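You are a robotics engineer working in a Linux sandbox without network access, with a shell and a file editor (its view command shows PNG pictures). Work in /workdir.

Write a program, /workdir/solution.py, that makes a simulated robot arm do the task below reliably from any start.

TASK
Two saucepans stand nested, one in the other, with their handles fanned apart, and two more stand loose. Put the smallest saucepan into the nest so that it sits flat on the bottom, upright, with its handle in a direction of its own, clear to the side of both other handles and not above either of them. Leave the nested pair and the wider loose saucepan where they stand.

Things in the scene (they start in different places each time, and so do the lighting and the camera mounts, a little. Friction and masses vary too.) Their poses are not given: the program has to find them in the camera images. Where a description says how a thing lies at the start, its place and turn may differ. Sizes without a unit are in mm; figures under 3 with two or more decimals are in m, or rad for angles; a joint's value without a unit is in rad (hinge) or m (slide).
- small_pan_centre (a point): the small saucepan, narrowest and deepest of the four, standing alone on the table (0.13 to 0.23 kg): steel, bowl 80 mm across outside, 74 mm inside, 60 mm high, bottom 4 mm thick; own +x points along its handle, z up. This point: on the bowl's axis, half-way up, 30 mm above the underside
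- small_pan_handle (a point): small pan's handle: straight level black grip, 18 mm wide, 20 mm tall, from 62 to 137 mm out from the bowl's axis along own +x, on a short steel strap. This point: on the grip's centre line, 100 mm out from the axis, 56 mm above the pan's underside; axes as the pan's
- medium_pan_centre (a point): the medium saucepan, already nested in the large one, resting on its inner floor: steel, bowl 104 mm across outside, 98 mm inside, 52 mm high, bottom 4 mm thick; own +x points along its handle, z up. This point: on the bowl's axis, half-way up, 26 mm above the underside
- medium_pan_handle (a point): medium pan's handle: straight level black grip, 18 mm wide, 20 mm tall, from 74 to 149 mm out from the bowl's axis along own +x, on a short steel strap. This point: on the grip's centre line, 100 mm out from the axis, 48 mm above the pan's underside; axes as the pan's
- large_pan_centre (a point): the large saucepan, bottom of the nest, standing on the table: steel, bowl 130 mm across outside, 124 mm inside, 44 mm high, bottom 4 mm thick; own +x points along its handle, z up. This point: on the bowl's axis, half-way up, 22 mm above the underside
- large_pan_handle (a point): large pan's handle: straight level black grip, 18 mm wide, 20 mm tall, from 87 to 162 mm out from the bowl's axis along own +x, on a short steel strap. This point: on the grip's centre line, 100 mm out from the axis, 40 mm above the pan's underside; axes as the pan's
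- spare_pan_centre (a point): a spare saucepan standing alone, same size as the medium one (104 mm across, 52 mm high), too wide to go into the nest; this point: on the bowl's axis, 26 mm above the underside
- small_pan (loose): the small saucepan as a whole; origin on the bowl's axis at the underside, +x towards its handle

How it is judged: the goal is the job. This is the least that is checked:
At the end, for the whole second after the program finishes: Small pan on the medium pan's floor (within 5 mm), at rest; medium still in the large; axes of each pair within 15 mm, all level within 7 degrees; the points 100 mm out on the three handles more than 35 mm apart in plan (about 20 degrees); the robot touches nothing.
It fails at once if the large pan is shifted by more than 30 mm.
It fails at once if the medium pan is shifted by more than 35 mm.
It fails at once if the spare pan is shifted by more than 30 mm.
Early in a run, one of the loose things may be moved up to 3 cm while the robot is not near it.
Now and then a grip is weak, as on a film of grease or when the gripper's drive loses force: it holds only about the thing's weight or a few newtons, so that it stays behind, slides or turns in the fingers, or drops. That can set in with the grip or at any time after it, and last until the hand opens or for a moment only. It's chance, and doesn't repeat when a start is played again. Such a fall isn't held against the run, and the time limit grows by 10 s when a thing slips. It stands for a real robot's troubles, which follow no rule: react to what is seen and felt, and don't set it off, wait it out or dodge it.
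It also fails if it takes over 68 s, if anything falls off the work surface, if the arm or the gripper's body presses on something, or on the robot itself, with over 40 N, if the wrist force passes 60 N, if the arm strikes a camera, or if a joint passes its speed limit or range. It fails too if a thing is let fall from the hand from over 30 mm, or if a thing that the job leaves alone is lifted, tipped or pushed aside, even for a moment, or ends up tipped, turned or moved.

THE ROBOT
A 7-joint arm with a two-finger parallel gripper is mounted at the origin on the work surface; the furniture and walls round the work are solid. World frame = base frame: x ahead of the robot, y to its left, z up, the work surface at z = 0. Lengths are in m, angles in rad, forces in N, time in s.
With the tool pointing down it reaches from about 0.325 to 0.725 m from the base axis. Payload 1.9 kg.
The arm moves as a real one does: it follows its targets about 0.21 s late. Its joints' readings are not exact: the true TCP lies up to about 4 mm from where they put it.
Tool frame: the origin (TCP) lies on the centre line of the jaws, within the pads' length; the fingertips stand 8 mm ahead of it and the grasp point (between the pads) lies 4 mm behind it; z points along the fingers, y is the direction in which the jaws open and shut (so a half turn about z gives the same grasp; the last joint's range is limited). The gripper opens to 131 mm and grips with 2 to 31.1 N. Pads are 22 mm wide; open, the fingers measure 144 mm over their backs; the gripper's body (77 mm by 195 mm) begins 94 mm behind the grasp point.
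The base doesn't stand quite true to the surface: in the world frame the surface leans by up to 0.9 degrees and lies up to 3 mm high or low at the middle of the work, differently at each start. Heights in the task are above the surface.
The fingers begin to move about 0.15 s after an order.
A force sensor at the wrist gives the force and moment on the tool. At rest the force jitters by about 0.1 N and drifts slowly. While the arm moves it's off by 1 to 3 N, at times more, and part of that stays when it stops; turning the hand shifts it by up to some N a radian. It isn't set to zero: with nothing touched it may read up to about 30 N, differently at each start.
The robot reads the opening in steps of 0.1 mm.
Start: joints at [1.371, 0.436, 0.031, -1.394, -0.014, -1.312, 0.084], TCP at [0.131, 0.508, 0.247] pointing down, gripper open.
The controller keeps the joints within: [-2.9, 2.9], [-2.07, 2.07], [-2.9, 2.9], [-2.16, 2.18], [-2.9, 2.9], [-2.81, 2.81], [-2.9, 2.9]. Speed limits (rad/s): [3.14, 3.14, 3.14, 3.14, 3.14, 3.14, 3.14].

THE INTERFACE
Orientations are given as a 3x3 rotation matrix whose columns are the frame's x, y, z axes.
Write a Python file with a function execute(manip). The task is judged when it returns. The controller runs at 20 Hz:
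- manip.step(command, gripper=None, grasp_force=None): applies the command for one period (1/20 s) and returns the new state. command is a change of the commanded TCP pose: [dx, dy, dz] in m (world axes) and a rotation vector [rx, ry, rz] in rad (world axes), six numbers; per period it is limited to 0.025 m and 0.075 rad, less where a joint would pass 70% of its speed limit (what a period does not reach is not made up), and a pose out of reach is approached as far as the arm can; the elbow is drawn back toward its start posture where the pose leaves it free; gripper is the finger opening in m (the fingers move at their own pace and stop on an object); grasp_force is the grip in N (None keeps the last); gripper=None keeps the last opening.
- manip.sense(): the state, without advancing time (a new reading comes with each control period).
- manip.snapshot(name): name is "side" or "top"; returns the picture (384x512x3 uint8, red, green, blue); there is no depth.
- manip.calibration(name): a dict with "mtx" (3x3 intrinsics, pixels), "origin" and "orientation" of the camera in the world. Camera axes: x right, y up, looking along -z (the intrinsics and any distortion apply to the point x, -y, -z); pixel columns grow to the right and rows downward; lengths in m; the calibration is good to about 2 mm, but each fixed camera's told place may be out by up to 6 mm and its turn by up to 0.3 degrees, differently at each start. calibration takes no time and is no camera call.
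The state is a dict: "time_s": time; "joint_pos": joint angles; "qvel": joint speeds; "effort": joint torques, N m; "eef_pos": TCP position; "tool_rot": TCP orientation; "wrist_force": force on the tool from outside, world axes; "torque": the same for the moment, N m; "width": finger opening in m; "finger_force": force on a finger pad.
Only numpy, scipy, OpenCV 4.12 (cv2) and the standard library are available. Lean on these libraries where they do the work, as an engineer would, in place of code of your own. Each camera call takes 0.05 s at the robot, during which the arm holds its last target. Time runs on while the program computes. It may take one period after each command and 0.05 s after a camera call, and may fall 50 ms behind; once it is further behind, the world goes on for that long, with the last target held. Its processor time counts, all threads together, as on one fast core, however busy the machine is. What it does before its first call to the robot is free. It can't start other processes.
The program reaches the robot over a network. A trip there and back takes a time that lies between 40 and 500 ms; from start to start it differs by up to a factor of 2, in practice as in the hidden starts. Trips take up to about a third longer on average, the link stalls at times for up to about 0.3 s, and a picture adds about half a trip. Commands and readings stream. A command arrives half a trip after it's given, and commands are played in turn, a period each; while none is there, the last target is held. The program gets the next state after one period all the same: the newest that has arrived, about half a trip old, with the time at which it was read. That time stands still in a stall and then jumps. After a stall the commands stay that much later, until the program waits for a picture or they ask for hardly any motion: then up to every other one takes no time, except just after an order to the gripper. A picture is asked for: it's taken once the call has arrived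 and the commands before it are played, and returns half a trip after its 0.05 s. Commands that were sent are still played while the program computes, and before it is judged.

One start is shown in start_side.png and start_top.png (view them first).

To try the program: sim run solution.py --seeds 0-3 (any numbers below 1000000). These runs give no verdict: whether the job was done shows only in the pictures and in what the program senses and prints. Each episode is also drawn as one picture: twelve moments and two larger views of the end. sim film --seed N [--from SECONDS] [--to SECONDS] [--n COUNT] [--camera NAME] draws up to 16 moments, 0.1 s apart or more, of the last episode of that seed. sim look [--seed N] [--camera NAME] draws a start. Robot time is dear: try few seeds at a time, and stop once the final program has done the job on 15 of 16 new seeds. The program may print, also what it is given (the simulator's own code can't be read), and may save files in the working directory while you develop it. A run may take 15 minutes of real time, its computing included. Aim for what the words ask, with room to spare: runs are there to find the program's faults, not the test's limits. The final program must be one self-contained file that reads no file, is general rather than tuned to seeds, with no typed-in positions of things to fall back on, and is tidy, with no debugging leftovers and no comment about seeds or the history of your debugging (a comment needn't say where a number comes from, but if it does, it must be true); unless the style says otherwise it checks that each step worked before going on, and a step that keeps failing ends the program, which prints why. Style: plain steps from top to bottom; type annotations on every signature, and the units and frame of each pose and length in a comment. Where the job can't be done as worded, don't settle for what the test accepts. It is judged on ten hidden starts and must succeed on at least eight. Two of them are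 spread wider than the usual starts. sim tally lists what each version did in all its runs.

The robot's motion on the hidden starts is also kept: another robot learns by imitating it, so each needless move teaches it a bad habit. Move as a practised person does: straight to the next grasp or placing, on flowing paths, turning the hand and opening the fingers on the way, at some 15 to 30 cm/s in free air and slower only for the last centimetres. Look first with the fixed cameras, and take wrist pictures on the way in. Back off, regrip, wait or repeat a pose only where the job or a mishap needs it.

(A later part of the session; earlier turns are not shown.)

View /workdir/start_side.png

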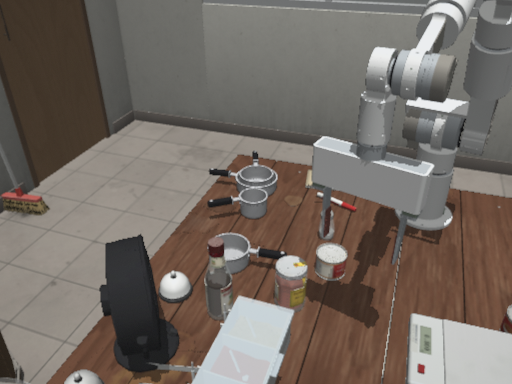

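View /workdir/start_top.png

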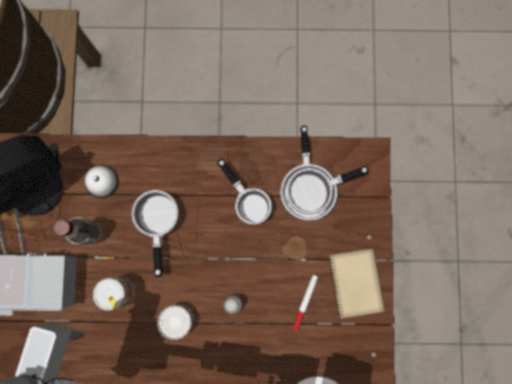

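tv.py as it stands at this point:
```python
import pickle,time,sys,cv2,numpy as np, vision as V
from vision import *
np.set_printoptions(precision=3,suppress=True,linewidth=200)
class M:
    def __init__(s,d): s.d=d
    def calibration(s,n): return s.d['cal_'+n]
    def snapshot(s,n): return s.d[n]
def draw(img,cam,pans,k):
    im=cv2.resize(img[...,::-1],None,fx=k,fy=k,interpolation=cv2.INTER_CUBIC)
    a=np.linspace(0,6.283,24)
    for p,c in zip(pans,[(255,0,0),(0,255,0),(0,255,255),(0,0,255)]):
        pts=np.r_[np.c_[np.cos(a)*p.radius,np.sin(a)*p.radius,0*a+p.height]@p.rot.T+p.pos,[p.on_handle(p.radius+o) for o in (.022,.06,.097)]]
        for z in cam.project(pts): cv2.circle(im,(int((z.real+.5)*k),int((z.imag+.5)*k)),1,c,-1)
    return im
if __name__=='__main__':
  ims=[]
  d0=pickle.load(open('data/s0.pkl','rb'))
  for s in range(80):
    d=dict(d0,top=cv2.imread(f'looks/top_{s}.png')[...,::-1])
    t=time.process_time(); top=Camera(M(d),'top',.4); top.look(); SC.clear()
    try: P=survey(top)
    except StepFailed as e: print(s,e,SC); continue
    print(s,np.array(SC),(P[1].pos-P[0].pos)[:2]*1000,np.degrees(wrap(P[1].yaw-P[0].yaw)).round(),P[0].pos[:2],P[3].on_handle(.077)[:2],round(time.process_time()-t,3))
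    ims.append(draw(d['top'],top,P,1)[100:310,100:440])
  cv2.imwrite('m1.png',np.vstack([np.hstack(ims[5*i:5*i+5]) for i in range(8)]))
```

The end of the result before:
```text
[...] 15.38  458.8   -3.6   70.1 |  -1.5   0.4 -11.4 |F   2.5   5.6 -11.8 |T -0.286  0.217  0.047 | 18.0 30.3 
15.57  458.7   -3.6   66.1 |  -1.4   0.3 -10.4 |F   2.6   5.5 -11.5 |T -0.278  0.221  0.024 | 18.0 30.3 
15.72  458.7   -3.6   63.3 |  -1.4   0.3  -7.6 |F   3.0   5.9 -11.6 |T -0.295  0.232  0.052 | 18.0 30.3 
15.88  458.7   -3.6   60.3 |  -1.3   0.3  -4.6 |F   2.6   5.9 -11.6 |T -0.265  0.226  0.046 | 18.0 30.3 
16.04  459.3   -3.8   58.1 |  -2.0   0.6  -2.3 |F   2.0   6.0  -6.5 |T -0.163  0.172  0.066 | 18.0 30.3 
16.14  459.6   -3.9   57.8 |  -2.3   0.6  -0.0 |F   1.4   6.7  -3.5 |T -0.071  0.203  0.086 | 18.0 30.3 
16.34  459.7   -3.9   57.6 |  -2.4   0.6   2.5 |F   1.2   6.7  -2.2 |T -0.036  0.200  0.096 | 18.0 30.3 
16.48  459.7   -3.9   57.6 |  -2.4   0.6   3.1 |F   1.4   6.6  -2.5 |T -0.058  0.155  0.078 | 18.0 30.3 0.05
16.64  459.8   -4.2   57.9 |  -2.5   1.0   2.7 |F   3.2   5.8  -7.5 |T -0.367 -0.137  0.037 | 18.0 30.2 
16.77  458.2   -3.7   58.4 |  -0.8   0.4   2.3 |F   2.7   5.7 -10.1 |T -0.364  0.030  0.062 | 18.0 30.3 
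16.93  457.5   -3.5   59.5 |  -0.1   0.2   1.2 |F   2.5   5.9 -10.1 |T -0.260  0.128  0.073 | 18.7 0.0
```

```bash
cd /workdir; cat > fk.py <<'E'
from tv import *
from scipy.optimize import least_squares
S=[s for k in (0,1,2) for _,_,s in pickle.load(open(f'data/run{k}.pkl','rb'))['log'][::4]]
Q=np.array([s['joint_pos'] for s in S]);P=np.array([s['eef_pos'] for s in S]);R=np.array([s['tool_rot'] for s in S])
print(Q.min(0),Q.max(0))
ax=np.array([[0,0,1],[0,1,0],[0,0,1],[0,-1,0],[0,0,1],[0,-1,0],[0,0,1.]])
def fk(p,Q):
    r=np.eye(3)[None];x=np.zeros((len(Q),3));out=[]
    offs=[[0,p[4],p[0]],[0,0,0],[p[5],0,p[1]],[0,0,0],[0,0,p[2]],[0,0,0],[0,0,p[3]]]
    for i in range(7):
        r=r@Rotation.from_rotvec(Q[:,i:i+1]*ax[i]).as_matrix(); x=x+r@np.array(offs[i],float); out.append(x)
    return out,r
p0=np.array([.35,.4,.4,.35,0,0])
r=least_squares(lambda p:np.r_[(fk(p,Q)[0][-1]-P).ravel(),1e-4*(p-p0)],p0);print(r.x,np.abs(r.fun).max()); print(fk(r.x,Q)[1][50].T@R[50])
e=Q[:,6]-wrap(np.arctan2(P[:,1],P[:,0])-np.arctan2(R[:,1,0],R[:,0,0]));print(e.min(),e.max())
o=fk(r.x,Q)[0]; print(np.c_[o[2],o[4],P][::20])
E
python3 fk.py; sim film --seed 1 --from 0.6 --to 5.1 --n 16 --camera top
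```

```text
[-0.24   0.225 -0.307 -1.887 -0.073 -1.391 -2.136] [ 1.371  0.812  0.116 -1.104  0.13  -0.706  0.392]
[ 0.567  0.463  0.354  0.66  -0.039 -0.031] 0.01718586663101407
[[-1. -0. -0.]
 [ 0. -1.  0.]
 [-0.  0.  1.]]
-0.02777284847165462 0.11085212766452712
[[ 0.072  0.156  1.     0.129  0.493  0.909  0.13   0.509  0.246]
 [ 0.258  0.182  0.909  0.459  0.407  0.724  0.459  0.411  0.057]
 [ 0.182  0.045  0.993  0.449  0.18   0.805  0.461  0.187  0.142]
 [ 0.218 -0.013  0.978  0.458 -0.003  0.718  0.46  -0.004  0.058]
 [ 0.069  0.041  1.025  0.328  0.238  0.885  0.325  0.227  0.231]
 [ 0.217  0.041  0.976  0.444  0.073  0.707  0.433  0.066  0.051]
 [ 0.181 -0.079  0.988  0.432 -0.168  0.755  0.43  -0.169  0.096]
 [ 0.077  0.153  1.     0.156  0.485  0.906  0.159  0.496  0.244]
 [ 0.22   0.186  0.932  0.416  0.387  0.716  0.413  0.382  0.054]
 [ 0.156 -0.02   1.004  0.441 -0.045  0.796  0.438 -0.048  0.14 ]
 [ 0.205 -0.059  0.98   0.433 -0.116  0.716  0.428 -0.118  0.057]]
picture: /workdir/pics/part_0_1.png
```

View /workdir/pics/part_0_1.png

```bash
cd /workdir; cat >> fk.py <<'E'
def fk(p,Q):
    r=np.eye(3)[None];x=np.zeros((len(Q),3));out=[]
    offs=[[p[6],p[4],p[0]],[0,p[7],0],[p[5],p[8],p[1]],[p[9],0,0],[0,p[10],p[2]],[p[11],0,0],[0,0,p[3]]]
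    for i in range(7):
        r=r@Rotation.from_rotvec(Q[:,i:i+1]*ax[i]).as_matrix(); x=x+r@np.array(offs[i],float); out.append(x)
    return out,r
p0=np.r_[.35,.4,.4,.35,np.zeros(8)]
r=least_squares(lambda p:np.r_[(fk(p,Q)[0][-1]-P).ravel(),1e-4*(p-p0)],p0);print(r.x,np.abs(r.fun).max())
d=pickle.load(open('data/run2.pkl','rb'));e=pickle.load(open('data/run1.pkl','rb'))
f=lambda d:np.hstack([cv2.resize(d['pics'][i][1][...,::-1],None,fx=2,fy=2) for i in (4,5)])
cv2.imwrite('m1.png',np.vstack([f(d),f(e)]))
E
python3 fk.py | tail -1
```

View /workdir/m1.png

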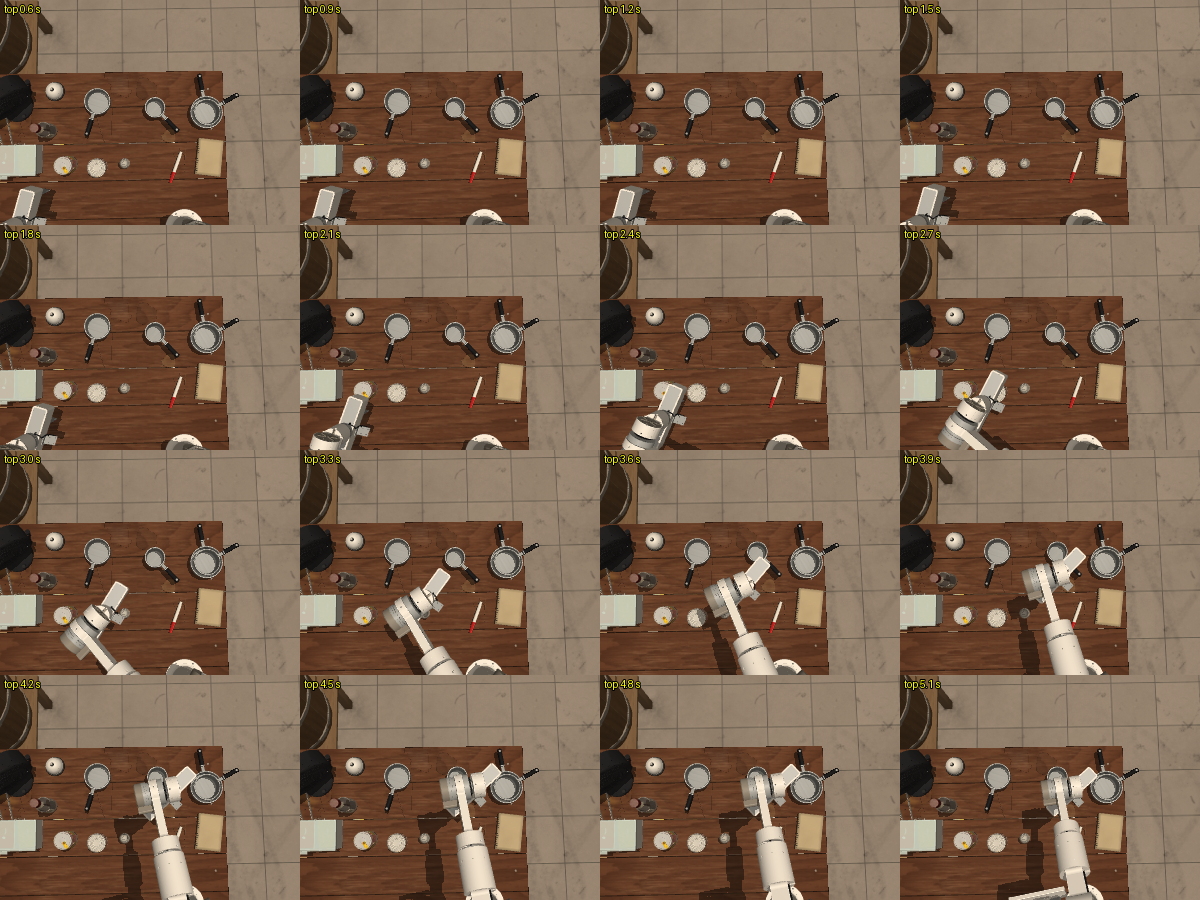

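```text
[ 0.282  0.426  0.353  0.331  0.042 -0.     0.     0.042 -0.074  0.    -0.047  0.   ] 7.4490002778434485e-06
```

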